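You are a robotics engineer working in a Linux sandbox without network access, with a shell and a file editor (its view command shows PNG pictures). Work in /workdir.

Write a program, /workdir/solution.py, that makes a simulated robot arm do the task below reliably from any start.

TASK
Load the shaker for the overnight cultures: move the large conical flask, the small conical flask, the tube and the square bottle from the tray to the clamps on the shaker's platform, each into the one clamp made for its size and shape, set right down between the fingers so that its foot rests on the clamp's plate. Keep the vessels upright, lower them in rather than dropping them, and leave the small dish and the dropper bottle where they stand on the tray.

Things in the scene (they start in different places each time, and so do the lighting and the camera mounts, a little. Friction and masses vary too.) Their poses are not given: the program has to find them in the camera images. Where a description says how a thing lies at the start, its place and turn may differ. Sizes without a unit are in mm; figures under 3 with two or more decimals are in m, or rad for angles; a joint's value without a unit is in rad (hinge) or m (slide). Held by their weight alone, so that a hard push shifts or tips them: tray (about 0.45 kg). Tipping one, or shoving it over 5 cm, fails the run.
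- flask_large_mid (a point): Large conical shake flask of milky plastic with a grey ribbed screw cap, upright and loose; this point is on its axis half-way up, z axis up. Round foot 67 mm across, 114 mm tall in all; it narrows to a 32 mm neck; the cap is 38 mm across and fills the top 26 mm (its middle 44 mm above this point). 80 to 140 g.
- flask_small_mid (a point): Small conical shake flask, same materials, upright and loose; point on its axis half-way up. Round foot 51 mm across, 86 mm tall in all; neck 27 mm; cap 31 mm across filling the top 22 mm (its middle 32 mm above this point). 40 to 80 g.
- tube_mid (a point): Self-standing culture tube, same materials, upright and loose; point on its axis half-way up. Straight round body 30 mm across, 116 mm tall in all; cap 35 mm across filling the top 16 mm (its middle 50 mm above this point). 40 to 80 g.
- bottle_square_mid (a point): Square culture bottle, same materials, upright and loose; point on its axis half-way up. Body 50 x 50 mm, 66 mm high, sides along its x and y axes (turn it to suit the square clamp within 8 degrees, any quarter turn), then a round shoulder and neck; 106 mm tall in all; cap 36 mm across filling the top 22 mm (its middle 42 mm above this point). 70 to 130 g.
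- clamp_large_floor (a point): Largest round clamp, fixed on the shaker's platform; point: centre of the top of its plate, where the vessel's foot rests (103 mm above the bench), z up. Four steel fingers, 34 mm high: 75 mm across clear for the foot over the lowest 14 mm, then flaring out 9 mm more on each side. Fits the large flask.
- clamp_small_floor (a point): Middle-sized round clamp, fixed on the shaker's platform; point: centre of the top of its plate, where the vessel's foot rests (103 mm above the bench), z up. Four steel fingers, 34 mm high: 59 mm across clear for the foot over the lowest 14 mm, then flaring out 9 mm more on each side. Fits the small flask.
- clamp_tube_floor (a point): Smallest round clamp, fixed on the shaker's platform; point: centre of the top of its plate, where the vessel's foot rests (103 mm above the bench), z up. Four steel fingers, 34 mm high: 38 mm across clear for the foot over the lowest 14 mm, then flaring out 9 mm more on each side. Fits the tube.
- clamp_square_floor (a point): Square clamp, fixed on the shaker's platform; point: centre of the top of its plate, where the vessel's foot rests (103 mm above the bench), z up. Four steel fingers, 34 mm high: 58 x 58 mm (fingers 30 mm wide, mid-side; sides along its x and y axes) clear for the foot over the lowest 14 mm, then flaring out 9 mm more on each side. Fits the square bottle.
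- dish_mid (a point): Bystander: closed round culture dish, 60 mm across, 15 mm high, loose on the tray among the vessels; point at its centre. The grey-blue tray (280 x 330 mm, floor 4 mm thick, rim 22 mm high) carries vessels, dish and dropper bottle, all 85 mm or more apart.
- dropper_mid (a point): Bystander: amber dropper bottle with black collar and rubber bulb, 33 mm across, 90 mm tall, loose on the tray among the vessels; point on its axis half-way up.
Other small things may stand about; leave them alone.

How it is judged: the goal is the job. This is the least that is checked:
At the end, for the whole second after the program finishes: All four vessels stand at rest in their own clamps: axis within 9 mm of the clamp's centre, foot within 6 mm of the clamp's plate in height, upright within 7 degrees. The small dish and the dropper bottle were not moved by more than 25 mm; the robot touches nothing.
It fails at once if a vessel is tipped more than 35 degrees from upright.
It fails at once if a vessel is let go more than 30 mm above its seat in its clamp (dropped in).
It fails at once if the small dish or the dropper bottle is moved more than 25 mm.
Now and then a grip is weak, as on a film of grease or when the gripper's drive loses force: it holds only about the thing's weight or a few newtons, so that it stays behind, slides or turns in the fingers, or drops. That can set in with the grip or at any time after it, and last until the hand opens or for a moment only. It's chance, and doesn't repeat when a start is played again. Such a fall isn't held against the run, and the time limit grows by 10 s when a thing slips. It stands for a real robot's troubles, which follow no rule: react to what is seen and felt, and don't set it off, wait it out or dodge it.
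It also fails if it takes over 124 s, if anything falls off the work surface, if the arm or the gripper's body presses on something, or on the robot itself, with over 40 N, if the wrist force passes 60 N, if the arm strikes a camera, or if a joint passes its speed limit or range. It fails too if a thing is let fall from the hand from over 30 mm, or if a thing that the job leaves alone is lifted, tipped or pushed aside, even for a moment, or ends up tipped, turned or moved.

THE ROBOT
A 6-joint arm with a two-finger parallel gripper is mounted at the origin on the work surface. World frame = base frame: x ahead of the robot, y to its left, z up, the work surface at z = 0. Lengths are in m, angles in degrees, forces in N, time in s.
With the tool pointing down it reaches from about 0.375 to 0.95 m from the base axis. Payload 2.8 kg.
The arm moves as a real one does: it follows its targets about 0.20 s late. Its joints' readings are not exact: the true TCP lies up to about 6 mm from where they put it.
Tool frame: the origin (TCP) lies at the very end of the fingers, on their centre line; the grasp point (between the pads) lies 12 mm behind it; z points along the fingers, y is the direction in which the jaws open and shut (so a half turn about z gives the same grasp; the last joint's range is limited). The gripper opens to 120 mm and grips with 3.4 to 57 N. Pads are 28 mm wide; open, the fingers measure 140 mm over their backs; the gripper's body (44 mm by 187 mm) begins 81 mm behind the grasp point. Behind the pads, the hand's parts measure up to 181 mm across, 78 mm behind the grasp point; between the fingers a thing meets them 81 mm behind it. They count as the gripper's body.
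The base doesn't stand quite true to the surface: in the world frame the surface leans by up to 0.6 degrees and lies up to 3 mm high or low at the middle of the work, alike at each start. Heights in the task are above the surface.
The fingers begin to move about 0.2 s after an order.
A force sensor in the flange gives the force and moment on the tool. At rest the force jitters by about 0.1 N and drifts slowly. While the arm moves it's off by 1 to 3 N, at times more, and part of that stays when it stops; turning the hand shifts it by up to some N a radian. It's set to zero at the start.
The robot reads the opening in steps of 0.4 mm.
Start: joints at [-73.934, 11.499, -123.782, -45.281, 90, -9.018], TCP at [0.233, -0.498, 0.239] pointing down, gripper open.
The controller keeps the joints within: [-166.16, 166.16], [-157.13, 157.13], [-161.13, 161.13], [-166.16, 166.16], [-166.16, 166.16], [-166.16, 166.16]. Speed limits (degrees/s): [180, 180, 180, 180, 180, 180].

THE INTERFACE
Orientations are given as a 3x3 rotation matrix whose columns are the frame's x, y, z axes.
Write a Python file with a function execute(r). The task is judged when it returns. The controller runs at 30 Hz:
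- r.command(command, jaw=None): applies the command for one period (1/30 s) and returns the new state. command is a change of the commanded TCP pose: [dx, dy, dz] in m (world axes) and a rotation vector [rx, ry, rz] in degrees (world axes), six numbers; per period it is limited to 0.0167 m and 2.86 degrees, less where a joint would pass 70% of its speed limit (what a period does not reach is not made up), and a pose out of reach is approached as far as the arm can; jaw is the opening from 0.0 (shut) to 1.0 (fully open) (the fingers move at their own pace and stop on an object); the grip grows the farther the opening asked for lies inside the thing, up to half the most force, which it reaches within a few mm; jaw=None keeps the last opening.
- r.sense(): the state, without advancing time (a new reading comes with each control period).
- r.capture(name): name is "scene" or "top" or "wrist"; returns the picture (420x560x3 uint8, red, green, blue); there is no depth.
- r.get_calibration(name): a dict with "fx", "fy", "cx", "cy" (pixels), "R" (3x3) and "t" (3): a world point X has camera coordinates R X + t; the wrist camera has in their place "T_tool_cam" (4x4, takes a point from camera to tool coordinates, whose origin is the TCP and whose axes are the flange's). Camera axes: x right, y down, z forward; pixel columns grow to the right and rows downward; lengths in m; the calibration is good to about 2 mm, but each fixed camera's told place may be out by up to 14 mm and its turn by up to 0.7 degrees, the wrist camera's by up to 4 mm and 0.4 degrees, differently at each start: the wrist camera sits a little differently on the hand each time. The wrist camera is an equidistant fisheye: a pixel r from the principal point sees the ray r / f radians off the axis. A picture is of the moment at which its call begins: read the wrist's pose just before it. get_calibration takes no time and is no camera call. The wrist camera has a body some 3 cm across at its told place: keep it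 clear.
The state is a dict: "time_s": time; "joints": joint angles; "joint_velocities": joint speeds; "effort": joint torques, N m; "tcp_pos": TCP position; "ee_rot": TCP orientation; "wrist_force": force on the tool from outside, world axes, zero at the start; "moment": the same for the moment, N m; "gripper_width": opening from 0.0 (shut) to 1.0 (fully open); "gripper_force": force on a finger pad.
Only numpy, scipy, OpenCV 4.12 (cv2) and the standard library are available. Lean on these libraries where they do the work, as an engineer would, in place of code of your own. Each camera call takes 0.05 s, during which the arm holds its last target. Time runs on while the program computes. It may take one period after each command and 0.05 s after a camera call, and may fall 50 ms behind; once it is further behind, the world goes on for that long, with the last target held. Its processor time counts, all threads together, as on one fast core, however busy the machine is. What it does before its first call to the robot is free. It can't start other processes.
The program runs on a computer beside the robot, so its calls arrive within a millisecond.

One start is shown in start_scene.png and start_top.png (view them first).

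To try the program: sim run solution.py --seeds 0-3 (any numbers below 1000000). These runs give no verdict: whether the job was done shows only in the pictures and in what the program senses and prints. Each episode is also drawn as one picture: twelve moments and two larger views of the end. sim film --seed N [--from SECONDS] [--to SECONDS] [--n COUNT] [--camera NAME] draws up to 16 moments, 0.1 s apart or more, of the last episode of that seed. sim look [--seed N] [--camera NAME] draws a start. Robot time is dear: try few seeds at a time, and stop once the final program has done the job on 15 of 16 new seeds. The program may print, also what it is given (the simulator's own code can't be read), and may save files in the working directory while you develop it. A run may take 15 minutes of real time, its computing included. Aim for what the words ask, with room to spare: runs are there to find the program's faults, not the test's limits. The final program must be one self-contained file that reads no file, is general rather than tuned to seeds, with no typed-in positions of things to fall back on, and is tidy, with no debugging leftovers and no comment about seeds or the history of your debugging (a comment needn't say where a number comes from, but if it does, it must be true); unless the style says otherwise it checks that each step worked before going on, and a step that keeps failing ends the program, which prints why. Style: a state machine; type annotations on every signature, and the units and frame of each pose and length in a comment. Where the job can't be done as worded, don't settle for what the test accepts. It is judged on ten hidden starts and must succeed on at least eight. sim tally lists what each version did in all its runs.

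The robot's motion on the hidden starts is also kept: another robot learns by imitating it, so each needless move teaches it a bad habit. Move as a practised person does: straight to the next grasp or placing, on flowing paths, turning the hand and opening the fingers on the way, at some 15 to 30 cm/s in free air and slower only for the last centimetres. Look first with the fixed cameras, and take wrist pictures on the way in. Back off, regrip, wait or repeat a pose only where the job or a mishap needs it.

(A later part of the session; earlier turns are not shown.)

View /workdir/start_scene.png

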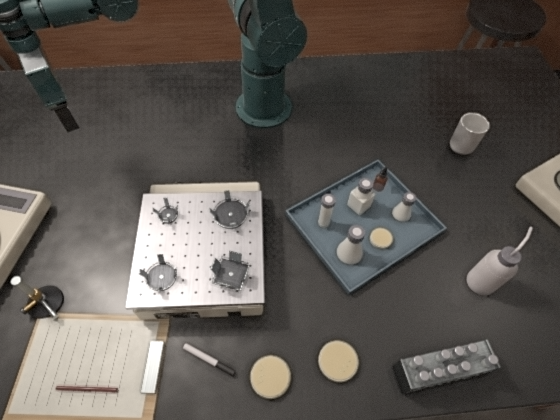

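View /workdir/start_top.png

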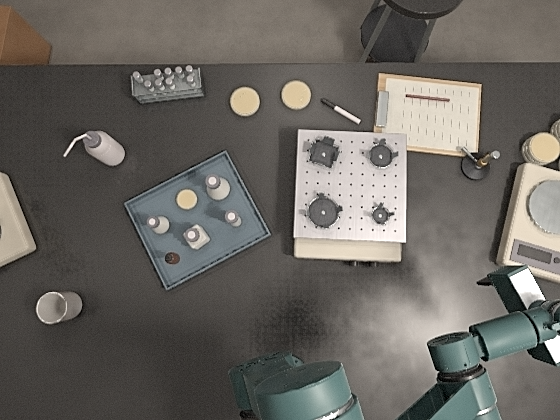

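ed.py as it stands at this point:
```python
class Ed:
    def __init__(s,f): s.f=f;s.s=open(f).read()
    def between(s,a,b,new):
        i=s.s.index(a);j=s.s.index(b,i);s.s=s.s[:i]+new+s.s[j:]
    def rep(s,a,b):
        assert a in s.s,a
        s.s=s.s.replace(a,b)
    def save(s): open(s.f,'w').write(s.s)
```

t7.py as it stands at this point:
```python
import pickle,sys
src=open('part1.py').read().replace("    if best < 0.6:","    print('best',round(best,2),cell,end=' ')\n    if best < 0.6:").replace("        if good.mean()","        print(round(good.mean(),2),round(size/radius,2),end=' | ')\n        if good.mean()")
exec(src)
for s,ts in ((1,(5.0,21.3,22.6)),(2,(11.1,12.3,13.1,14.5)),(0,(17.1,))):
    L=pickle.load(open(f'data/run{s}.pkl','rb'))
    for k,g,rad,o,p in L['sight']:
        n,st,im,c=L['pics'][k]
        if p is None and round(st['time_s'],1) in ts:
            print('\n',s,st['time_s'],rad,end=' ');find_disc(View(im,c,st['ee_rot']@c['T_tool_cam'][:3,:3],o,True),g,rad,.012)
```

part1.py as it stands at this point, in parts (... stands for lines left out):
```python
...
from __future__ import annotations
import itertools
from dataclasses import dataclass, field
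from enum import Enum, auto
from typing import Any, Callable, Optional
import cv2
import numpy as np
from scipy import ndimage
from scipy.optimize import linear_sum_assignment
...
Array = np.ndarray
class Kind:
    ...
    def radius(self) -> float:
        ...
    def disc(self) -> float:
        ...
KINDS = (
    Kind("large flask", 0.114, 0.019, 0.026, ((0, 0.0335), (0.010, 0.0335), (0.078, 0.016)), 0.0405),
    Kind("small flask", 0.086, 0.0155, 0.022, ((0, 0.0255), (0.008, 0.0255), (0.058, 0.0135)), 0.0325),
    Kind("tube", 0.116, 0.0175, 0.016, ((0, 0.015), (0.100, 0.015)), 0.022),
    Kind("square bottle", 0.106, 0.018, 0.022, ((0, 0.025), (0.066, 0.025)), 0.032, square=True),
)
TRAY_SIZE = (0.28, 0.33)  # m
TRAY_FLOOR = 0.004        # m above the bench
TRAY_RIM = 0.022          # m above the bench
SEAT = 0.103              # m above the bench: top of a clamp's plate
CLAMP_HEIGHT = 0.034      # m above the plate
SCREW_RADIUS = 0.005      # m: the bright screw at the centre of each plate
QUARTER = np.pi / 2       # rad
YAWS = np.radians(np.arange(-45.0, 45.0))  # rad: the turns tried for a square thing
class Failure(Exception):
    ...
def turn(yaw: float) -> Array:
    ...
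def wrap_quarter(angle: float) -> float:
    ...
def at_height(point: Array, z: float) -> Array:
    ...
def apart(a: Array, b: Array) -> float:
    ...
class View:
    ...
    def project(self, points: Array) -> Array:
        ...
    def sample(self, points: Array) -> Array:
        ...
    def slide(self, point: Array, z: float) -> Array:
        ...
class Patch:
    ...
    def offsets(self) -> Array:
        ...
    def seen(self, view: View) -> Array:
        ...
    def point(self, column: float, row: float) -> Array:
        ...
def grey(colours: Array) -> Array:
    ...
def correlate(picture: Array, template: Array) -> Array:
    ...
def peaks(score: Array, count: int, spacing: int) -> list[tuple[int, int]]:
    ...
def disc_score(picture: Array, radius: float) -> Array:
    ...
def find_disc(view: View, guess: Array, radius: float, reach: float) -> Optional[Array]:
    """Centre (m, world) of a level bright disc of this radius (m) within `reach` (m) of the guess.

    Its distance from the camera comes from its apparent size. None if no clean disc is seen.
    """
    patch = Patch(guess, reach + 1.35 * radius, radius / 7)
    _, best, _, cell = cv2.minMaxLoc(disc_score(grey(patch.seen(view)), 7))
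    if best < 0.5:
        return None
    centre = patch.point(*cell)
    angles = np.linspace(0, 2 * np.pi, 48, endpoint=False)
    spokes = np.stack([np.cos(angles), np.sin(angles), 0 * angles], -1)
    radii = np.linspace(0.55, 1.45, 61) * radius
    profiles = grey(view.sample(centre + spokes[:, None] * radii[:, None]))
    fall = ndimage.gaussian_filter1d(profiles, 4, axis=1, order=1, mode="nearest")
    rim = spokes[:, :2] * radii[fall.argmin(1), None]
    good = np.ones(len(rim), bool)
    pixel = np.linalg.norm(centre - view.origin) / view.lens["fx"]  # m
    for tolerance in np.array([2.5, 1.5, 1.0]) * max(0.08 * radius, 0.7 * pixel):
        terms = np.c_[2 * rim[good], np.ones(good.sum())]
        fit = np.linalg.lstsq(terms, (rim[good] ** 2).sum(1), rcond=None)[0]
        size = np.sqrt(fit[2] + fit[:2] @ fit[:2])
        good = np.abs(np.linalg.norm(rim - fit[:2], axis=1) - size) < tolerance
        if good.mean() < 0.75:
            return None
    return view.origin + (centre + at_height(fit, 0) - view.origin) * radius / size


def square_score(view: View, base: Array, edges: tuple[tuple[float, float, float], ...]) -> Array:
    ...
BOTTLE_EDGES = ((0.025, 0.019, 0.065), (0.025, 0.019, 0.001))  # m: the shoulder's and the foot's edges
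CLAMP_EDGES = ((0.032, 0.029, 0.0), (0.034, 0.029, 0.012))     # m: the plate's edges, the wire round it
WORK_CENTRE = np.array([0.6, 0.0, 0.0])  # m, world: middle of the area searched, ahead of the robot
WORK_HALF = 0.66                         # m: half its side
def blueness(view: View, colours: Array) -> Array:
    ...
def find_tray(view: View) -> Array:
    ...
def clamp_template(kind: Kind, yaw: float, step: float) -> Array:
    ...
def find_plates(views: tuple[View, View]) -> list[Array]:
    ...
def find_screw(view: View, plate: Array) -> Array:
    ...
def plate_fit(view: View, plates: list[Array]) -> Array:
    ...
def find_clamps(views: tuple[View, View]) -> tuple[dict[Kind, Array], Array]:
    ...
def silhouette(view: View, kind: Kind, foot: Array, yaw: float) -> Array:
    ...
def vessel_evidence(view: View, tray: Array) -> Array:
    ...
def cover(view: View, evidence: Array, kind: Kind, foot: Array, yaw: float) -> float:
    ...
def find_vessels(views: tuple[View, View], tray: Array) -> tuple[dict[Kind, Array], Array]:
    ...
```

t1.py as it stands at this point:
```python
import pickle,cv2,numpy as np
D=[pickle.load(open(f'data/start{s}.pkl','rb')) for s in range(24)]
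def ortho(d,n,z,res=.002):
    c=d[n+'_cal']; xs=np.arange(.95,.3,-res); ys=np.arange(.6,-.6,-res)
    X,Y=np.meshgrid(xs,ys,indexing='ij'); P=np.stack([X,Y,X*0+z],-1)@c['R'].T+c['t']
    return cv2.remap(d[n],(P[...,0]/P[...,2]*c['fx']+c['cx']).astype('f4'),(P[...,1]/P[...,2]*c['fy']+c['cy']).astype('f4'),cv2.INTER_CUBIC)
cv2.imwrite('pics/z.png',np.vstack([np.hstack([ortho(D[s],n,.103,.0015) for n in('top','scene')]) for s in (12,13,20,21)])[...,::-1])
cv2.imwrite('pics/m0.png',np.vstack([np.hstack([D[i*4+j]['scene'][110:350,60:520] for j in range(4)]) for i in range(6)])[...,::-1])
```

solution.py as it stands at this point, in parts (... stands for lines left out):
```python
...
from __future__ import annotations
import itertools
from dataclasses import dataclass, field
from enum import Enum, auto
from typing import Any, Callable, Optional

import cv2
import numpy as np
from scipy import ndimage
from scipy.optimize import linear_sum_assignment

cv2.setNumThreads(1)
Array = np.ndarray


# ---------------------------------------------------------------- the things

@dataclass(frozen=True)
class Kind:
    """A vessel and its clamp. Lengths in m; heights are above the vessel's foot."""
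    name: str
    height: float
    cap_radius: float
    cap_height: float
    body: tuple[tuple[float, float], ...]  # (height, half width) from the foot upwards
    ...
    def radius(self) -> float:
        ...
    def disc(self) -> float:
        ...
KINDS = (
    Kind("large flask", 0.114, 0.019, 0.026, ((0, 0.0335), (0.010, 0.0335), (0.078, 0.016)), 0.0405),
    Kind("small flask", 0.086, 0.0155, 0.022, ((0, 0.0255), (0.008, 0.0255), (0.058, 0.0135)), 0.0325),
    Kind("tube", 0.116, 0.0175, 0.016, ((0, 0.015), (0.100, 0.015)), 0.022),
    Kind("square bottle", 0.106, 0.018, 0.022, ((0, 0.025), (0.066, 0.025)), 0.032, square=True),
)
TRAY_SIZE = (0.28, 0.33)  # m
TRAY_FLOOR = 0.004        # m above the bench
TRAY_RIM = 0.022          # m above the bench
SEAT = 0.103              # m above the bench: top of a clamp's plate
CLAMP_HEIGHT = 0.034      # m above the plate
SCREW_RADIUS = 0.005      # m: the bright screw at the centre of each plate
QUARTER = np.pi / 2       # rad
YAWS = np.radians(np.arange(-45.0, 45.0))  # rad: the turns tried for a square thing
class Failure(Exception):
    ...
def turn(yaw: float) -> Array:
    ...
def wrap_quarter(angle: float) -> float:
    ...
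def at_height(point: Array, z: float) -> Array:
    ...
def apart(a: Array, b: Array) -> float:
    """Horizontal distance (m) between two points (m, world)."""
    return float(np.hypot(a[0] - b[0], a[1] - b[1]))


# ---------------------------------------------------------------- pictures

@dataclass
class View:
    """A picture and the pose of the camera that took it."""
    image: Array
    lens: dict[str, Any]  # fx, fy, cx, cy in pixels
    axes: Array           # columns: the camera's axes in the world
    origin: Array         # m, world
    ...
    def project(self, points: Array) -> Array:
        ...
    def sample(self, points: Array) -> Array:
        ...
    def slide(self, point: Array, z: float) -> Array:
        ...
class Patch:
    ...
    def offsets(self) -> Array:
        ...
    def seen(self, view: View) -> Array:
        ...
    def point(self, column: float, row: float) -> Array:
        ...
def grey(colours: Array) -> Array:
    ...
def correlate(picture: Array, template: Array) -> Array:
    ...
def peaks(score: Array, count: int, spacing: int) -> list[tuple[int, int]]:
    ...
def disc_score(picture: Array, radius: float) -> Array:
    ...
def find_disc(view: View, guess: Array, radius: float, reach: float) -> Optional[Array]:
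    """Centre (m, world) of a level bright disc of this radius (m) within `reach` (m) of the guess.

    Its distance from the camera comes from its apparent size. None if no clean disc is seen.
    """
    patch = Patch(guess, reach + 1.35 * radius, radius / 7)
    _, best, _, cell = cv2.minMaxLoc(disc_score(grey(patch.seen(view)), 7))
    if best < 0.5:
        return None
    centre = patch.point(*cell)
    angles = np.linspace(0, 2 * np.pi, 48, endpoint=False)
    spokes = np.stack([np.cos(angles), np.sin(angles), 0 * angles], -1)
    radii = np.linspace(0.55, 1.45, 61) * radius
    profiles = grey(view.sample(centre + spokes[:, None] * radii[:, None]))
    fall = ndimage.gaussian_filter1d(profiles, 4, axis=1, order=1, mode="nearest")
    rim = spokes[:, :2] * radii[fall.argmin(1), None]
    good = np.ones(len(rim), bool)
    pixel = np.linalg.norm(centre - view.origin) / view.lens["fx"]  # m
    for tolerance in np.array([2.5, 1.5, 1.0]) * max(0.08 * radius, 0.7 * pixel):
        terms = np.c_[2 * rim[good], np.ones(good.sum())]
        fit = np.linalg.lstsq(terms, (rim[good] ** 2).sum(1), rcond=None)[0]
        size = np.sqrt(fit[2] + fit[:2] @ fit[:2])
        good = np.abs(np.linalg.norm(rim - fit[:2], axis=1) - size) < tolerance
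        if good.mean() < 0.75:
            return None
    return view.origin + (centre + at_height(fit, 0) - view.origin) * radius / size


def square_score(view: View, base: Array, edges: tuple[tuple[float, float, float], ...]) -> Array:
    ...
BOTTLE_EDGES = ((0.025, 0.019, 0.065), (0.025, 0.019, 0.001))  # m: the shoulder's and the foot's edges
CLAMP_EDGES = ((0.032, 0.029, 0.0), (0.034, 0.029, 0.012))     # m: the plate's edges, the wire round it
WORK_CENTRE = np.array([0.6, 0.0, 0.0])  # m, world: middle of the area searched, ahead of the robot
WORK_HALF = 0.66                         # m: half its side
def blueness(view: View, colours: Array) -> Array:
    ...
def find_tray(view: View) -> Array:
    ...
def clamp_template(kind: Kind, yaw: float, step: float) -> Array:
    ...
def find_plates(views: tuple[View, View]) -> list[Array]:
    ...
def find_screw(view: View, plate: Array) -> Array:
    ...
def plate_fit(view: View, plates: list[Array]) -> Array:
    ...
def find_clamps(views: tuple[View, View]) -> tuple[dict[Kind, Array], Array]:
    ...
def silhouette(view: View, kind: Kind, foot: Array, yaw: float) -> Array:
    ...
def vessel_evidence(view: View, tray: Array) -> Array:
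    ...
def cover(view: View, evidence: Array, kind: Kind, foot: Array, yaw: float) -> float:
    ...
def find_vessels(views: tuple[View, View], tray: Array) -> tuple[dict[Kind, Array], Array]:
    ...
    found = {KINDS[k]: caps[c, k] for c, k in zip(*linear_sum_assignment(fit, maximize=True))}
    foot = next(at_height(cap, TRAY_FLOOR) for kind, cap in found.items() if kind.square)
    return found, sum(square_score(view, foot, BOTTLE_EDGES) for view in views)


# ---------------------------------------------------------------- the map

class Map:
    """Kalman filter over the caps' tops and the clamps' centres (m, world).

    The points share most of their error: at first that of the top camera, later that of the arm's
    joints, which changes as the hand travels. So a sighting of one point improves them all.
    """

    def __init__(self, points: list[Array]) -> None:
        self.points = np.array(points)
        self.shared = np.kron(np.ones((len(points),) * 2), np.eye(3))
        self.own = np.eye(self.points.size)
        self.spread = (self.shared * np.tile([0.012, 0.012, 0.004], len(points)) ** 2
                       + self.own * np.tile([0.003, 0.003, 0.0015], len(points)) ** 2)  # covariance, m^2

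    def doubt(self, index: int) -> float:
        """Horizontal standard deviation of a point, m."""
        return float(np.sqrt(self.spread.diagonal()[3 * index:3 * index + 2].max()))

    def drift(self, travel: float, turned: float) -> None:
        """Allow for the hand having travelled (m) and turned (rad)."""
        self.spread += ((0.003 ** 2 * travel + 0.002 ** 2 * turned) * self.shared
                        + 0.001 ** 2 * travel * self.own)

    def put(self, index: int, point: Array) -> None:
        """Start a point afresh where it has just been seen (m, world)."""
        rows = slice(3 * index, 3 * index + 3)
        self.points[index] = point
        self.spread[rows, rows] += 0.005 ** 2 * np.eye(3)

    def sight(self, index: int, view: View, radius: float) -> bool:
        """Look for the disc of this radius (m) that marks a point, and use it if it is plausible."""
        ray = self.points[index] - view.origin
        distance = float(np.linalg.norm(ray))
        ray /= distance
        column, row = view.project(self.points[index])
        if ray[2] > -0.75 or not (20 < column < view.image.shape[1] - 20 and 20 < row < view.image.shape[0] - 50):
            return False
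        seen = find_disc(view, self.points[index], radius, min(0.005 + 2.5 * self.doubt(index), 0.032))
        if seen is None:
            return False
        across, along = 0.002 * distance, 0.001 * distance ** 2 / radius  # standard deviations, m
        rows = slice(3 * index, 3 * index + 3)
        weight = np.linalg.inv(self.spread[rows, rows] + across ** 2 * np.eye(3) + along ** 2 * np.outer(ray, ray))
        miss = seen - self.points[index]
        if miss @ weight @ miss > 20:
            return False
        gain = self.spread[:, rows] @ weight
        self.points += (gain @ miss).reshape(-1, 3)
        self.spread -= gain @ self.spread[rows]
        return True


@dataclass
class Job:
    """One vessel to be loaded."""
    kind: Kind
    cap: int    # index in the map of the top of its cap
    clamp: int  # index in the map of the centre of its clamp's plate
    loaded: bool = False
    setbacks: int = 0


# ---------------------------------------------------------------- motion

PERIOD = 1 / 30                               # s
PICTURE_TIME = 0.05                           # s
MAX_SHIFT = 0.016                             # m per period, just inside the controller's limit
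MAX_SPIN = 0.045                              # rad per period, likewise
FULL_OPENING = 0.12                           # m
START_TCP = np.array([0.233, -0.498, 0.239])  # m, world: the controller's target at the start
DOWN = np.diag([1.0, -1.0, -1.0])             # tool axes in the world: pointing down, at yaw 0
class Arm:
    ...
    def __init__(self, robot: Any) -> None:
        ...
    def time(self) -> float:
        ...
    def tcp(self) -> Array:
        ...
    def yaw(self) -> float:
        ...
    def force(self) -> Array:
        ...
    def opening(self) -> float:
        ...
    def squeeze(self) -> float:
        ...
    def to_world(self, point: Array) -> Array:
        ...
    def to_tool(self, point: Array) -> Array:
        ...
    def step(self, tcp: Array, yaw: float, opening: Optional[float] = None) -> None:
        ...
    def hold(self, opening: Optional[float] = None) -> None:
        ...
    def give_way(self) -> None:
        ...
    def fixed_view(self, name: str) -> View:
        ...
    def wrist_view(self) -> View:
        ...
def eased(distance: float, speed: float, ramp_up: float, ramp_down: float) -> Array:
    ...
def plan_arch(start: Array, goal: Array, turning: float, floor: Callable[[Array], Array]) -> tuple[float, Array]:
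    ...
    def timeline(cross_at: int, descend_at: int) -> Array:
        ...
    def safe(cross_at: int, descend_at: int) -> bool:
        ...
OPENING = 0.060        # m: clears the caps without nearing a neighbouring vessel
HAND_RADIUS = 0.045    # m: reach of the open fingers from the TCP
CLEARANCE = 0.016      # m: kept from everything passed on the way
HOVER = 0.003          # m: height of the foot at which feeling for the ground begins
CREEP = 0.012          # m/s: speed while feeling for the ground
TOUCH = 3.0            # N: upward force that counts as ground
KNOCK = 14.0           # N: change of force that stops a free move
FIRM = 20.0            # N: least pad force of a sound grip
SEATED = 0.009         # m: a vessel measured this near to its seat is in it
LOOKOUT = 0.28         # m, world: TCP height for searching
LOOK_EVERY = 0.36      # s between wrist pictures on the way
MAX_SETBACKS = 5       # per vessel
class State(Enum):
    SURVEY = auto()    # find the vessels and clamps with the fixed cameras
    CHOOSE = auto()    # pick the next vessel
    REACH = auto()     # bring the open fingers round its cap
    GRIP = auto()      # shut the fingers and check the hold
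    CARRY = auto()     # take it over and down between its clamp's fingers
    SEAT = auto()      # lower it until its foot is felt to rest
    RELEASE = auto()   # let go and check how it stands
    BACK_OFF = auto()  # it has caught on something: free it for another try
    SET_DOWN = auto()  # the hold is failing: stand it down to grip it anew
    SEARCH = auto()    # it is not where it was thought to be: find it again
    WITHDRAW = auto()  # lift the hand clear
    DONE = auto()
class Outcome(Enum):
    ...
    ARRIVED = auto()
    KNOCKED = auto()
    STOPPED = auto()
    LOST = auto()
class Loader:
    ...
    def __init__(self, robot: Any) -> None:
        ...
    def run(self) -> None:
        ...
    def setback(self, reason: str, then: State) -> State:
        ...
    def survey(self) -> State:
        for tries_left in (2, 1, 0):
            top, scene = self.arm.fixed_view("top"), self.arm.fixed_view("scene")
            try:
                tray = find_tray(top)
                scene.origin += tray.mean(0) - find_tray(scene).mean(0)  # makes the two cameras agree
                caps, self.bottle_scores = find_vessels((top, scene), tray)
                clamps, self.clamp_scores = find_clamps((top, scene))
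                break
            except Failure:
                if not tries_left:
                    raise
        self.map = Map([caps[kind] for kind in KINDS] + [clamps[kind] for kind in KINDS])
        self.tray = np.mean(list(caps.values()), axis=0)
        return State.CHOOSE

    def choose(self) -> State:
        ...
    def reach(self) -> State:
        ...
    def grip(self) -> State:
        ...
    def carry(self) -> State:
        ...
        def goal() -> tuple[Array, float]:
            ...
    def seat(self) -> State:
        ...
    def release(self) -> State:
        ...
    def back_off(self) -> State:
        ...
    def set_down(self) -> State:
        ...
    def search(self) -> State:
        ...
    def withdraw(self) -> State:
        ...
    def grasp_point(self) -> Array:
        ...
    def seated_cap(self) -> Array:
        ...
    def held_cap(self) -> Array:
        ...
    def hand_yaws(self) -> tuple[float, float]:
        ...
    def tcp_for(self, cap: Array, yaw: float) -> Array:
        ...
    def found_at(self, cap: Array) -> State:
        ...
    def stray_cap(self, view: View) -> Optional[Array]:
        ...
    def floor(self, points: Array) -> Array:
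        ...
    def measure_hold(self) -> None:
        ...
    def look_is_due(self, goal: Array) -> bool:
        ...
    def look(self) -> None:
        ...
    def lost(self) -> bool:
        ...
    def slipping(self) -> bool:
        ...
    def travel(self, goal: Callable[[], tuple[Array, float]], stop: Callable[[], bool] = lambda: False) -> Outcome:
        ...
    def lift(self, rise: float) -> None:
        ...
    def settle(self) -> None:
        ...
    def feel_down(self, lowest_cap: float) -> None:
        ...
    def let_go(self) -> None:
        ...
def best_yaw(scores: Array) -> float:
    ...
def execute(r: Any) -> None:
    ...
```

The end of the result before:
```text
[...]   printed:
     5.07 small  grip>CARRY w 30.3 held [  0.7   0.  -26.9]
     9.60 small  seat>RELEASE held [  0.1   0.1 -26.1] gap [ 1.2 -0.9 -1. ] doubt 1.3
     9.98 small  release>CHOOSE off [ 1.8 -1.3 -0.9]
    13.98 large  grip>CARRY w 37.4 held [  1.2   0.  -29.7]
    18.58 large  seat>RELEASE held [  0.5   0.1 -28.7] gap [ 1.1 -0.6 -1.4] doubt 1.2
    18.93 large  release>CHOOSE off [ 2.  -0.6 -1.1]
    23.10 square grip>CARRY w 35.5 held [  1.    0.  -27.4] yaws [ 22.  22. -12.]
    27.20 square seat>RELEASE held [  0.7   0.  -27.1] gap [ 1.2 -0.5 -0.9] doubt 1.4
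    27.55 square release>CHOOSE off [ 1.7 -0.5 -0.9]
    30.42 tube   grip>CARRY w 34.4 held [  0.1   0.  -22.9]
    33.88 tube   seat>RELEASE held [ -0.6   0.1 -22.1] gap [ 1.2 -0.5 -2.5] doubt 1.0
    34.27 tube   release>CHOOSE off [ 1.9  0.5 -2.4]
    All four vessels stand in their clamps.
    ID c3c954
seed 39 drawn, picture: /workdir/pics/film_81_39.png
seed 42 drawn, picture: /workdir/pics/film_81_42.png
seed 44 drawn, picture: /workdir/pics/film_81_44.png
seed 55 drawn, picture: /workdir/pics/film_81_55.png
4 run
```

```bash
cd /workdir; cp solution.py old.py; cat > replay.py <<'E'
import pickle,sys,importlib,numpy as np
np.set_printoptions(precision=1,suppress=True,linewidth=220)
src=open(sys.argv[1]).read().replace("        if miss @ weight @ miss >","        CHI.append(miss @ weight @ miss)\n        if miss @ weight @ miss >")
for a in sys.argv[3:]:
    x,y=a.split('=>');assert x in src,x;src=src.replace(x,y)
CHI=[];exec(src);GA=[];SA=[]
for s in sys.argv[2].split(','):
    L=pickle.load(open(f'data/run{s}.pkl','rb'));P=L['pics'];CHI.clear()
    class R:
        k=0
        def sense(s):return P[s.k][1]
        def get_calibration(s,n):return next(p[3] for p in P if p[0]==n)
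        def capture(s,n):return P[s.k][2] if n=='wrist' else next(p[2] for p in P if p[0]==n)
    r=R();l=Loader(r);l.survey();G=[];S=[]
    for r.k in range(2,len(P)):
        st=P[r.k][1];l.arm.state=st;t=st['time_s'];ev=[e for e in L['ev'] if -1e-3<e[0]-t<.07 and e[1] in('grip','release')]
        if ev and ev[0][1]=='grip':
            l.job=min(l.jobs,key=lambda j:apart(l.map.points[j.cap],l.arm.tcp));l.measure_hold();G.append(l.held_cap()-l.map.points[l.job.cap])
        elif ev:
            l.map.put(l.job.cap,l.held_cap());l.held=None
            c=find_disc(l.arm.wrist_view(),l.map.points[l.job.cap],l.job.kind.disc,.02);l.found_at(c)
            if l.job.loaded:S.append(c-l.seated_cap())
        else:l.look()
    c=np.array(CHI);GA+=G;SA+=S
    print(s,'n',len(c),'rej',(c>20).sum(),'med',np.median(c).round(1),'grip z',np.array(G)[:,2]*1e3,'seat z',np.array(S)[:,2]*1e3,'rot',np.degrees(cv2.Rodrigues(l.arm.mount[:3,:3].T@l.arm.lens['T_tool_cam'][:3,:3])[0].ravel()))
print('grip',np.mean(GA,0)*1e3,np.std(GA,0)*1e3,'seat',np.mean(SA,0)*1e3,np.std(SA,0)*1e3)
E
python3 - <<'E'
from ed import Ed
e=Ed('part2.py')
e.between("class Map:","@dataclass\nclass Job",'''class Map:
    """Kalman filter over the caps' tops, the clamps' centres (m, world) and the wrist camera's aim.

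    The points share most of their error: at first that of the top camera and of the bench's lean,
    later that of the arm's joints, which changes as the hand travels. So a sighting of one point
    improves them all.
    """

    def __init__(self, points: list[Array], mount: Array) -> None:
        self.points = np.array(points)
        self.mount = mount  # wrist camera to tool, m; its rotation is corrected in place
        self.shared = np.kron(np.ones((len(points),) * 2), np.eye(3))
        self.own = np.eye(self.points.size)
        lean = np.vstack([np.cross(np.eye(3), offset).T for offset in self.points - self.points.mean(0)])
        self.spread = block_diag(  # covariance of the points (m) and of the aim (rad, camera axes)
            self.shared * np.tile([0.012, 0.012, 0.005], len(points)) ** 2
            + self.own * np.tile([0.003, 0.003, 0.001], len(points)) ** 2 + 0.012 ** 2 * lean @ lean.T,
            0.005 ** 2 * np.eye(3))

    def doubt(self, index: int) -> float:
        """Horizontal standard deviation of a point, m."""
        return float(np.sqrt(self.spread.diagonal()[3 * index:3 * index + 2].max()))

    def drift(self, travel: float, turned: float) -> None:
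        """Allow for the hand having travelled (m) and turned (rad)."""
        self.spread[:-3, :-3] += ((0.005 ** 2 * travel + 0.002 ** 2 * turned) * self.shared
                                  + 0.0015 ** 2 * travel * self.own)

    def put(self, index: int, point: Array) -> None:
        """Start a point afresh at a new place (m, world)."""
        rows = slice(3 * index, 3 * index + 3)
        self.points[index] = point
        self.spread[rows, rows] += 0.005 ** 2 * np.eye(3)

    def sight(self, index: int, view: View, radius: float) -> bool:
        """Look for the disc of this radius (m) that marks a point, and use it if it is plausible."""
        ray = self.points[index] - view.origin
        distance = float(np.linalg.norm(ray))
        column, row = view.project(self.points[index])
        height, width = view.image.shape[:2]
        if ray[2] > -0.75 * distance or not (20 < column < width - 20 and 20 < row < height - 50):
            return False  # too oblique, out of the picture or behind the gripper's body
        seen = find_disc(view, self.points[index], radius, min(0.007 + 2.5 * self.doubt(index), 0.032))
        if seen is None:
            return False
        across, along = 0.002, 0.0008 * distance / radius  # standard deviations, as shares of the distance
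        noise = (across * distance) ** 2 * np.eye(3) + along ** 2 * np.outer(ray, ray)
        model = np.hstack([self.own[3 * index:3 * index + 3], np.cross(ray, view.axes.T).T])
        weight = np.linalg.inv(model @ self.spread @ model.T + noise)
        miss = seen - self.points[index]
        if miss @ weight @ miss > 25:
            return False
        gain = self.spread @ model.T @ weight
        self.spread -= gain @ model @ self.spread
        self.spread = (self.spread + self.spread.T) / 2
        change = (gain @ miss).reshape(-1, 3)
        self.points += change[:-1]
        swivel = cv2.Rodrigues(change[-1])[0]
        self.mount[:3, :3] = self.mount[:3, :3] @ swivel
        view.axes = view.axes @ swivel
        return True


''')
e.rep("for kind in KINDS])\n        self.tray","for kind in KINDS], self.arm.mount)\n        self.tray")
e.save()
e=Ed('part1.py');e.rep("from scipy.opt","from scipy.linalg import block_diag\nfrom scipy.opt");e.save()
E
cat part1.py part2.py > solution.py; export OMP_NUM_THREADS=1; A=0,1,2,3,4,5,6,39,42,44,55; python3 replay.py old.py $A; python3 replay.py solution.py $A;  python3 replay.py solution.py $A '0.005 ** 2 * np.eye(3))=>1e-12 * np.eye(3))' | tail -1
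```

```text
0 n 80 rej 0 med 0.4 grip z [2.1 2.9 0.6 0. ] seat z [-1.3 -1.2  0.  -1.9] rot [0. 0. 0.]
1 n 67 rej 0 med 0.3 grip z [1.3 1.4 1.8 1.5] seat z [-2.  -2.7 -0.1 -2.1] rot [0. 0. 0.]
2 n 86 rej 1 med 0.5 grip z [ 1.1  0.3  1.1 -1.  -2.3] seat z [ 1.9  0.7 -2.4 -1.9] rot [0. 0. 0.]
3 n 72 rej 0 med 0.2 grip z [1.  1.5 0.2 0.1] seat z [-2.  -1.3 -2.9 -1.3] rot [0. 0. 0.]
4 n 81 rej 0 med 0.2 grip z [-2.4 -1.2 -3.2 -2.5  0.1] seat z [-0.7 -0.6 -1.  -1. ] rot [0. 0. 0.]
5 n 79 rej 0 med 0.2 grip z [ 0.5  0.2 -0.  -0.   1.1  0.7] seat z [-2.  -2.8 -0.3 -0.5] rot [0. 0. 0.]
6 n 75 rej 0 med 0.2 grip z [ 0.6  0.6  0.6 -1.1] seat z [-2.1 -3.2 -2.3 -3.4] rot [0. 0. 0.]
39 n 64 rej 0 med 0.3 grip z [ 2.1 -0.1  2.3  1.1  0.6] seat z [-0.4  0.4  0.1 -1.6] rot [0. 0. 0.]
42 n 53 rej 0 med 0.4 grip z [ 1.9  0.8  0.3 -0.8  0.2] seat z [ 1.4  1.9  1.4 -1.3] rot [0. 0. 0.]
44 n 20 rej 0 med 3.0 grip z [-5.4 -6.3 -4.2 -0.3 -3.7] seat z [-8.2 -3.7 -3.   1.1] rot [0. 0. 0.]
55 n 44 rej 0 med 0.4 grip z [1.5 2.3 2.  0.9] seat z [-0.8 -1.2 -0.9 -2.5] rot [0. 0. 0.]
grip [0.3 0.2 0. ] [0.9 1.1 1.9] seat [ 1.4 -0.6 -1.3] [0.9 0.9 1.7]
0 n 81 rej 1 med 0.3 grip z [2.4 1.9 1.2 1.1] seat z [ 0.1  0.4  0.9 -0.2] rot [-0.3 -0.1 -0.2]
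1 n 66 rej 0 med 0.1 grip z [1.2 0.9 1.6 0.9] seat z [-0.7 -0.8  0.6 -2.4] rot [-0.1 -0.  -0.2]
2 n 85 rej 0 med 0.4 grip z [ 1.5  0.2  1.4 -1.1 -3.6] seat z [ 1.9 -0.1 -2.9 -2.9] rot [-0.3  0.1 -0. ]
3 n 73 rej 0 med 0.1 grip z [ 0.8  0.4 -1.  -0.5] seat z [ 0.2  0.8 -2.  -0.4] rot [-0.2 -0.  -0.1]
4 n 81 rej 0 med 0.2 grip z [-2.6 -1.  -3.2 -2.6  0.1] seat z [-1.5 -0.9 -0.6 -0.6] rot [-0.1  0.1 -0.2]
5 n 81 rej 0 med 0.1 grip z [ 0.   0.2  0.1 -0.3  0.5 -0.5] seat z [-0.3 -1.3  0.7  1.3] rot [-0.1  0.2  0.1]
6 n 76 rej 0 med 0.1 grip z [ 0.1 -0.5  0.3 -0.8] seat z [-0.5 -2.2 -1.7 -3.5] rot [-0.2 -0.  -0.2]
39 n 65 rej 0 med 0.2 grip z [ 1.6  0.   1.3 -0.1 -0.1] seat z [ 2.2  1.8  1.4 -0.8] rot [-0.3  0.1 -0.1]
42 n 53 rej 0 med 0.4 grip z [ 1.5  0.3  0.4 -0.1  0.3] seat z [ 2.1  2.7  1.8 -0.8] rot [-0.3  0.2 -0.2]
44 n 19 rej 0 med 2.5 grip z [-8.3 -6.3 -4.4 -0.2 -1.2] seat z [-3.9 -1.6 -4.3  0.5] rot [-0.1  0.1  0. ]
55 n 44 rej 0 med 0.2 grip z [0.9 1.3 0.5 0.6] seat z [ 0.3  0.9  0.1 -1.5] rot [-0.2  0.2 -0.1]
grip [-0.   0.2 -0.3] [0.8 1.2 2. ] seat [ 1.1 -0.6 -0.4] [0.9 0.8 1.7]
grip [ 0.1  0.2 -0.3] [1.  1.2 2.2] seat [ 1.7 -0.3 -0.2] [1.1 1.2 1.6]
```

```bash
cd /workdir; cat > t7.py <<'E'
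import pickle,sys
src=open('part1.py').read().replace("    if best < 0.5:","    print('best',round(best,2),cell,end=' ')\n    if best < 0.5:").replace("        if good.mean()","        print(round(good.mean(),2),round(size/radius,2),end=' | ')\n        if good.mean()")
exec(src)
L=pickle.load(open(f'data/run44.pkl','rb'));T=[]
for k,g,rad,o,p in L['sight'][:36]:
    n,st,im,c=L['pics'][k];v=View(im,c,st['ee_rot']@c['T_tool_cam'][:3,:3],o,True)
    print('\n',st['time_s'],round(rad,4),p is not None,end=' ');find_disc(v,g,rad,.032)
    T.append(Patch(g,.05,.05/70).seen(v).astype('u1')[:140,:140])
cv2.imwrite('pics/z.png',np.vstack([np.hstack([L['pics'][k][2] for k in (3,5,12)])]+[np.hstack(T[i:i+12]) for i in range(0,len(T),12)])[...,::-1])
E
python3 t7.py
```

View /workdir/pics/z.png

```text

 1.1 0.0085 False best 0.93 (27, 36) 1.0 1.14 | 0.62 1.14 | 
 1.1 0.0096 True best 0.93 (24, 34) 0.98 1.08 | 0.96 1.07 | 0.83 1.06 | 
 1.55 0.0105 True best 0.93 (31, 30) 1.0 1.03 | 1.0 1.03 | 0.83 1.03 | 
 1.55 0.0085 False best 0.93 (36, 36) 1.0 1.06 | 0.85 1.06 | 0.67 1.05 | 
 1.55 0.0096 False best 0.93 (34, 33) 1.0 1.09 | 0.69 1.09 | 
 2.0 0.0085 True best 0.94 (36, 36) 1.0 1.06 | 0.98 1.06 | 0.81 1.05 | 
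 2.0 0.0085 False best 0.81 (36, 35) 0.52 1.01 | 
 2.0 0.0085 False best 0.82 (37, 37) 0.71 0.95 | 
 2.0 0.0085 False best 0.77 (35, 59) 0.71 1.01 | 
 2.0 0.0085 False best 0.94 (15, 40) 1.0 1.06 | 1.0 1.06 | 0.77 1.06 | 
 2.0 0.0085 False best 0.67 (35, 36) 0.81 1.17 | 0.62 1.19 | 
 2.0 0.0085 False best 0.94 (36, 36) 0.69 1.1 | 
 2.0 0.0085 False best 0.75 (37, 36) 0.75 1.04 | 0.6 1.03 | 
 2.0 0.0085 False best 0.71 (48, 11) 0.79 1.07 | 0.54 1.05 | 
 2.0 0.0085 False best 0.73 (36, 35) 0.94 1.22 | 0.79 1.23 | 0.69 1.23 | 
 2.0 0.0085 False best 0.73 (36, 35) 0.77 1.08 | 0.6 1.05 | 
 2.0 0.0085 False best 0.7 (37, 36) 0.54 1.12 | 
 2.0833 0.0085 True best 0.93 (36, 36) 1.0 0.98 | 1.0 0.98 | 0.96 0.98 | 
 3.0333 0.0085 True best 0.86 (38, 38) 1.0 0.94 | 1.0 0.94 | 1.0 0.94 | 
 3.4833 0.0085 True best 0.87 (36, 36) 1.0 1.0 | 1.0 1.0 | 1.0 1.0 | 
 5.6 0.005 False best 0.92 (52, 55) 1.0 1.12 | 0.75 1.12 | 0.46 1.15 | 
 5.6 0.0085 True best 0.82 (36, 36) 1.0 1.0 | 1.0 1.0 | 1.0 1.0 | 
 5.6 0.005 False best 0.92 (51, 56) 1.0 1.16 | 0.94 1.16 | 0.56 1.18 | 
 5.6 0.005 True best 0.94 (51, 58) 1.0 1.18 | 1.0 1.18 | 0.85 1.18 | 
 6.05 0.005 False best 0.91 (54, 53) 1.0 1.15 | 0.71 1.15 | 
 6.05 0.0085 True best 0.86 (36, 36) 1.0 1.0 | 1.0 1.0 | 1.0 1.0 | 
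 6.05 0.005 False best 0.93 (53, 52) 1.0 1.18 | 0.73 1.18 | 
 6.05 0.005 False best 0.74 (65, 59) 1.0 1.14 | 0.85 1.14 | 0.73 1.14 | 
 6.05 0.005 False best 0.91 (55, 54) 1.0 1.1 | 0.92 1.1 | 0.73 1.1 | 
 6.5 0.005 True best 0.94 (55, 53) 1.0 1.11 | 0.98 1.11 | 0.85 1.11 | 
 6.5 0.0085 True best 0.9 (36, 36) 1.0 1.0 | 1.0 1.0 | 1.0 1.0 | 
 6.5 0.005 True best 0.82 (55, 53) 1.0 0.97 | 0.98 0.97 | 0.81 0.97 | 
 6.5 0.005 True best 0.93 (54, 53) 1.0 1.07 | 1.0 1.07 | 0.98 1.07 | 
 8.0833 0.0085 True best 0.94 (37, 35) 1.0 1.0 | 1.0 1.0 | 1.0 1.0 | 
 10.3 0.0105 False best 0.92 (28, 32) 1.0 1.13 | 0.54 1.13 | 
 10.3 0.0099 False best 0.92 (29, 32) 0.98 1.13 | 0.6 1.12 |
```

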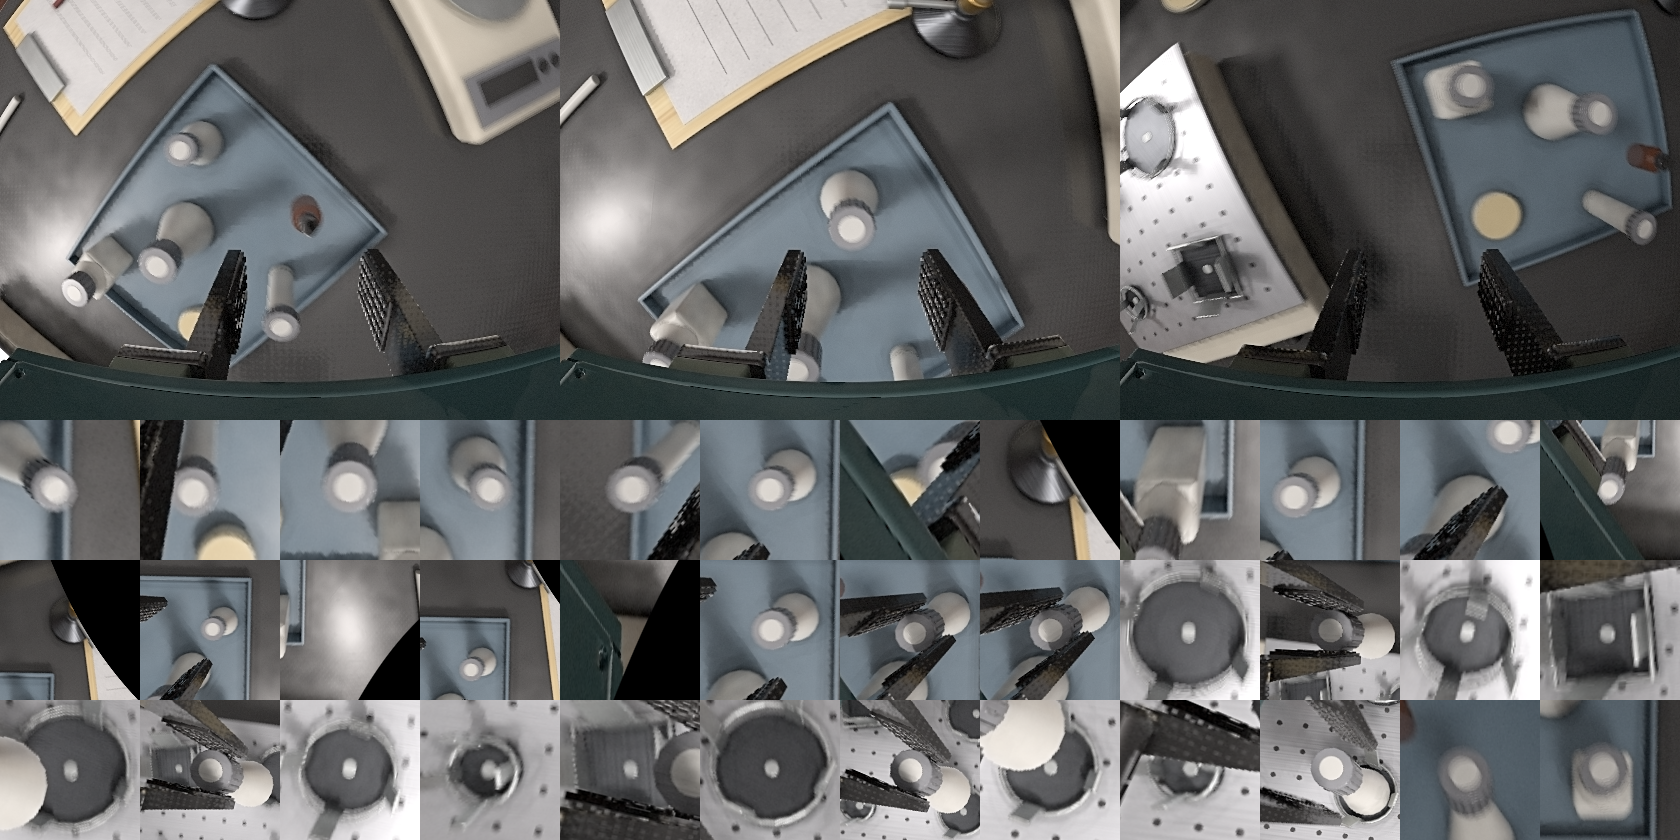

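```bash
cd /workdir; python3 - <<'E'
from ed import Ed
e=Ed('part1.py')
e.between("    radii = np.linspace(0.55","    good = np.ones",'''    radii = np.linspace(0.45, 1.55, 75) * radius
    # The rim is the middle of the fall in linear light, which motion blur widens but does not shift.
    light = grey(view.sample(centre + spokes[:, None] * radii[:, None])) ** 2.2
    fall = -ndimage.gaussian_filter1d(light, 4, axis=1, order=1, mode="nearest")
    fall = np.maximum(fall - 0.35 * fall.max(1, keepdims=True), 1e-6)
    fall *= np.abs(radii - radii[fall.argmax(1), None]) < 0.45 * radius
    rim = spokes[:, :2] * (fall @ radii / fall.sum(1))[:, None]
''')
e.save()
E
cat part1.py part2.py > solution.py; export OMP_NUM_THREADS=1; A=0,1,2,3,4,5,6,39,42,44,55; python3 replay.py solution.py $A; python3 t7.py | cut -c1-100 | sed -n '2,7p;19,40p'
cat > t9.py <<'E'
import pickle,sys
from part1 import *
# residual of the apparent position against the hand's velocity (a time lag of the picture)
for s in sys.argv[1:]:
    L=pickle.load(open(f'data/run{s}.pkl','rb'));G=[];S=[x[2] for x in L['log']];t=np.array([x['time_s'] for x in S]);P=np.array([x['tcp_pos'] for x in S])
    for k,g,rad,o,p in L['sight']:
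        n,st,im,c=L['pics'][k]
        if rad>.006: continue
        v=View(im,c,st['ee_rot']@c['T_tool_cam'][:3,:3],st['tcp_pos']+st['ee_rot']@c['T_tool_cam'][:3,3],True);p=find_disc(v,g,rad,.02)
        if p is None: continue
        i=np.abs(t-st['time_s']).argmin();vel=(P[i]-P[i-1])/(t[i]-t[i-1]);q=v.slide(p,.103);d=q-v.origin;G.append((q,vel,d/d[2]))
    C=[];A=[];b=[]
    for q,vel,d in G:
        j=next((i for i,c in enumerate(C) if apart(c,q)<.03),None)
        if j is None:C.append(q);j=len(C)-1
        for a in(0,1): A.append(np.r_[np.eye(8)[2*j+a],vel[a],d[a]]);b.append(q[a])
    x=np.linalg.lstsq(A,b,rcond=None)[0];print(s,len(G),'lag ms %.1f dz %.1f rms %.2f'%(x[8]*1e3,x[9]*1e3,np.std(A@x-b)*1e3))
E
python3 t9.py 0 1 2 3 4 5 6 39 42 44 55
```

```text
0 n 79 rej 0 med 0.6 grip z [1.8 1.7 1.8 1.5] seat z [1.5 2.3 1.4 0.9] rot [-0.3 -0.1 -0.2]
1 n 67 rej 0 med 0.2 grip z [ 1.1 -0.   1.3  1.1] seat z [-0.3 -0.8  1.7 -1.1] rot [-0.1 -0.  -0.2]
2 n 86 rej 0 med 0.5 grip z [ 1.7 -0.1  2.5  0.2 -4.1] seat z [ 3.4  2.5 -0.1  0.2] rot [-0.4  0.2 -0. ]
3 n 73 rej 0 med 0.2 grip z [-2.   0.3 -0.8  0.3] seat z [ 1.6  2.4 -0.6  2.3] rot [-0.4  0.  -0. ]
4 n 81 rej 0 med 0.3 grip z [-1.9 -0.7 -1.6 -2.4 -0.1] seat z [-0.3  0.6  0.9  0.5] rot [-0.2  0.1 -0.3]
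5 n 81 rej 0 med 0.3 grip z [ 0.1 -0.  -0.2 -0.4  0.5 -3.9] seat z [1.2 0.8 1.4 3.9] rot [-0.2  0.2  0.1]
6 n 77 rej 0 med 0.2 grip z [ 0.6 -0.4  0.3 -0.3] seat z [ 1.6 -0.7  0.2 -2.1] rot [-0.3 -0.  -0.2]
39 n 63 rej 0 med 0.3 grip z [ 1.5 -0.1  1.8 -0.1 -0.1] seat z [3.4 3.  2.7 1. ] rot [-0.4  0.1 -0.1]
42 n 53 rej 0 med 0.4 grip z [ 1.6 -0.5 -0.6  0.   0.1] seat z [ 0.6  3.8  2.  -0.3] rot [-0.3  0.2 -0.2]
44 n 39 rej 1 med 1.0 grip z [-1.7 -2.6 -1.2 -0.3 -1.5] seat z [ 0.  -2.5 -0.8 -2.2] rot [-0.1  0.1 -0.1]
55 n 44 rej 0 med 0.2 grip z [ 0.9  1.4 -2.9  0.2] seat z [1.7 2.7 0.7 0.1] rot [-0.2  0.2 -0.1]
grip [-0.2  0.  -0.1] [0.7 1.3 1.5] seat [ 1.2 -0.6  0.9] [1.1 1.  1.6]
 1.1 0.0085 False best 0.93 (27, 36) 1.0 1.07 | 0.92 1.07 | 0.65 1.06 | 
 1.1 0.0096 True best 0.93 (24, 34) 0.92 1.06 | 0.92 1.02 | 0.9 1.02 | 
 1.55 0.0105 True best 0.93 (31, 30) 1.0 0.99 | 1.0 0.99 | 1.0 0.99 | 
 1.55 0.0085 False best 0.93 (36, 36) 1.0 1.0 | 1.0 1.0 | 0.98 1.0 | 
 1.55 0.0096 False best 0.93 (34, 33) 1.0 1.02 | 1.0 1.02 | 0.92 1.02 | 
 2.0 0.0085 True best 0.94 (36, 36) 1.0 1.0 | 1.0 1.0 | 1.0 1.0 | 
 2.0833 0.0085 True best 0.93 (36, 36) 1.0 0.94 | 1.0 0.94 | 1.0 0.94 | 
 3.0333 0.0085 True best 0.86 (38, 38) 1.0 0.94 | 1.0 0.94 | 1.0 0.94 | 
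 3.4833 0.0085 True best 0.87 (36, 36) 1.0 1.0 | 1.0 1.0 | 1.0 1.0 | 
 5.6 0.005 False best 0.92 (52, 55) 0.98 1.08 | 0.9 1.07 | 0.56 1.07 | 
 5.6 0.0085 True best 0.82 (36, 36) 1.0 0.99 | 1.0 0.99 | 1.0 0.99 | 
 5.6 0.005 False best 0.92 (51, 56) 1.0 1.1 | 0.88 1.1 | 0.58 1.14 | 
 5.6 0.005 True best 0.94 (51, 58) 1.0 1.09 | 1.0 1.09 | 1.0 1.09 | 
 6.05 0.005 False best 0.91 (54, 53) 1.0 1.06 | 0.92 1.06 | 0.48 1.05 | 
 6.05 0.0085 True best 0.86 (36, 36) 1.0 0.99 | 1.0 0.99 | 1.0 0.99 | 
 6.05 0.005 False best 0.93 (53, 52) 1.0 1.14 | 0.71 1.14 | 
 6.05 0.005 False best 0.74 (65, 59) 1.0 1.06 | 0.81 1.06 | 0.65 1.07 | 
 6.05 0.005 False best 0.91 (55, 54) 1.0 1.02 | 0.96 1.02 | 0.83 1.01 | 
 6.5 0.005 True best 0.94 (55, 53) 1.0 1.02 | 0.98 1.02 | 0.92 1.01 | 
 6.5 0.0085 True best 0.9 (36, 36) 1.0 0.94 | 0.94 0.94 | 0.81 0.95 | 
 6.5 0.005 True best 0.82 (55, 53) 1.0 0.91 | 1.0 0.91 | 0.9 0.91 | 
 6.5 0.005 True best 0.93 (54, 53) 1.0 1.0 | 1.0 1.0 | 1.0 1.0 | 
 8.0833 0.0085 True best 0.94 (37, 35) 1.0 0.99 | 1.0 0.99 | 1.0 0.99 | 
 10.3 0.0105 False best 0.92 (28, 32) 1.0 1.04 | 0.98 1.04 | 0.69 1.03 | 
 10.3 0.0099 False best 0.92 (29, 32) 1.0 1.04 | 0.98 1.04 | 0.71 1.03 | 
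0 34 lag ms 0.7 dz -1.2 rms 0.63
1 24 lag ms 2.1 dz 0.5 rms 0.70
2 35 lag ms 3.9 dz -2.4 rms 1.75
3 33 lag ms 1.1 dz -1.0 rms 0.42
4 42 lag ms -0.1 dz 2.0 rms 0.71
5 38 lag ms -0.9 dz 1.8 rms 3.42
6 38 lag ms 0.8 dz -1.8 rms 0.60
39 28 lag ms -0.3 dz 1.5 rms 0.62
42 26 lag ms -0.2 dz -1.6 rms 0.51
44 14 lag ms 5.9 dz -5.9 rms 0.79
55 20 lag ms -12.1 dz -2.2 rms 3.61
```

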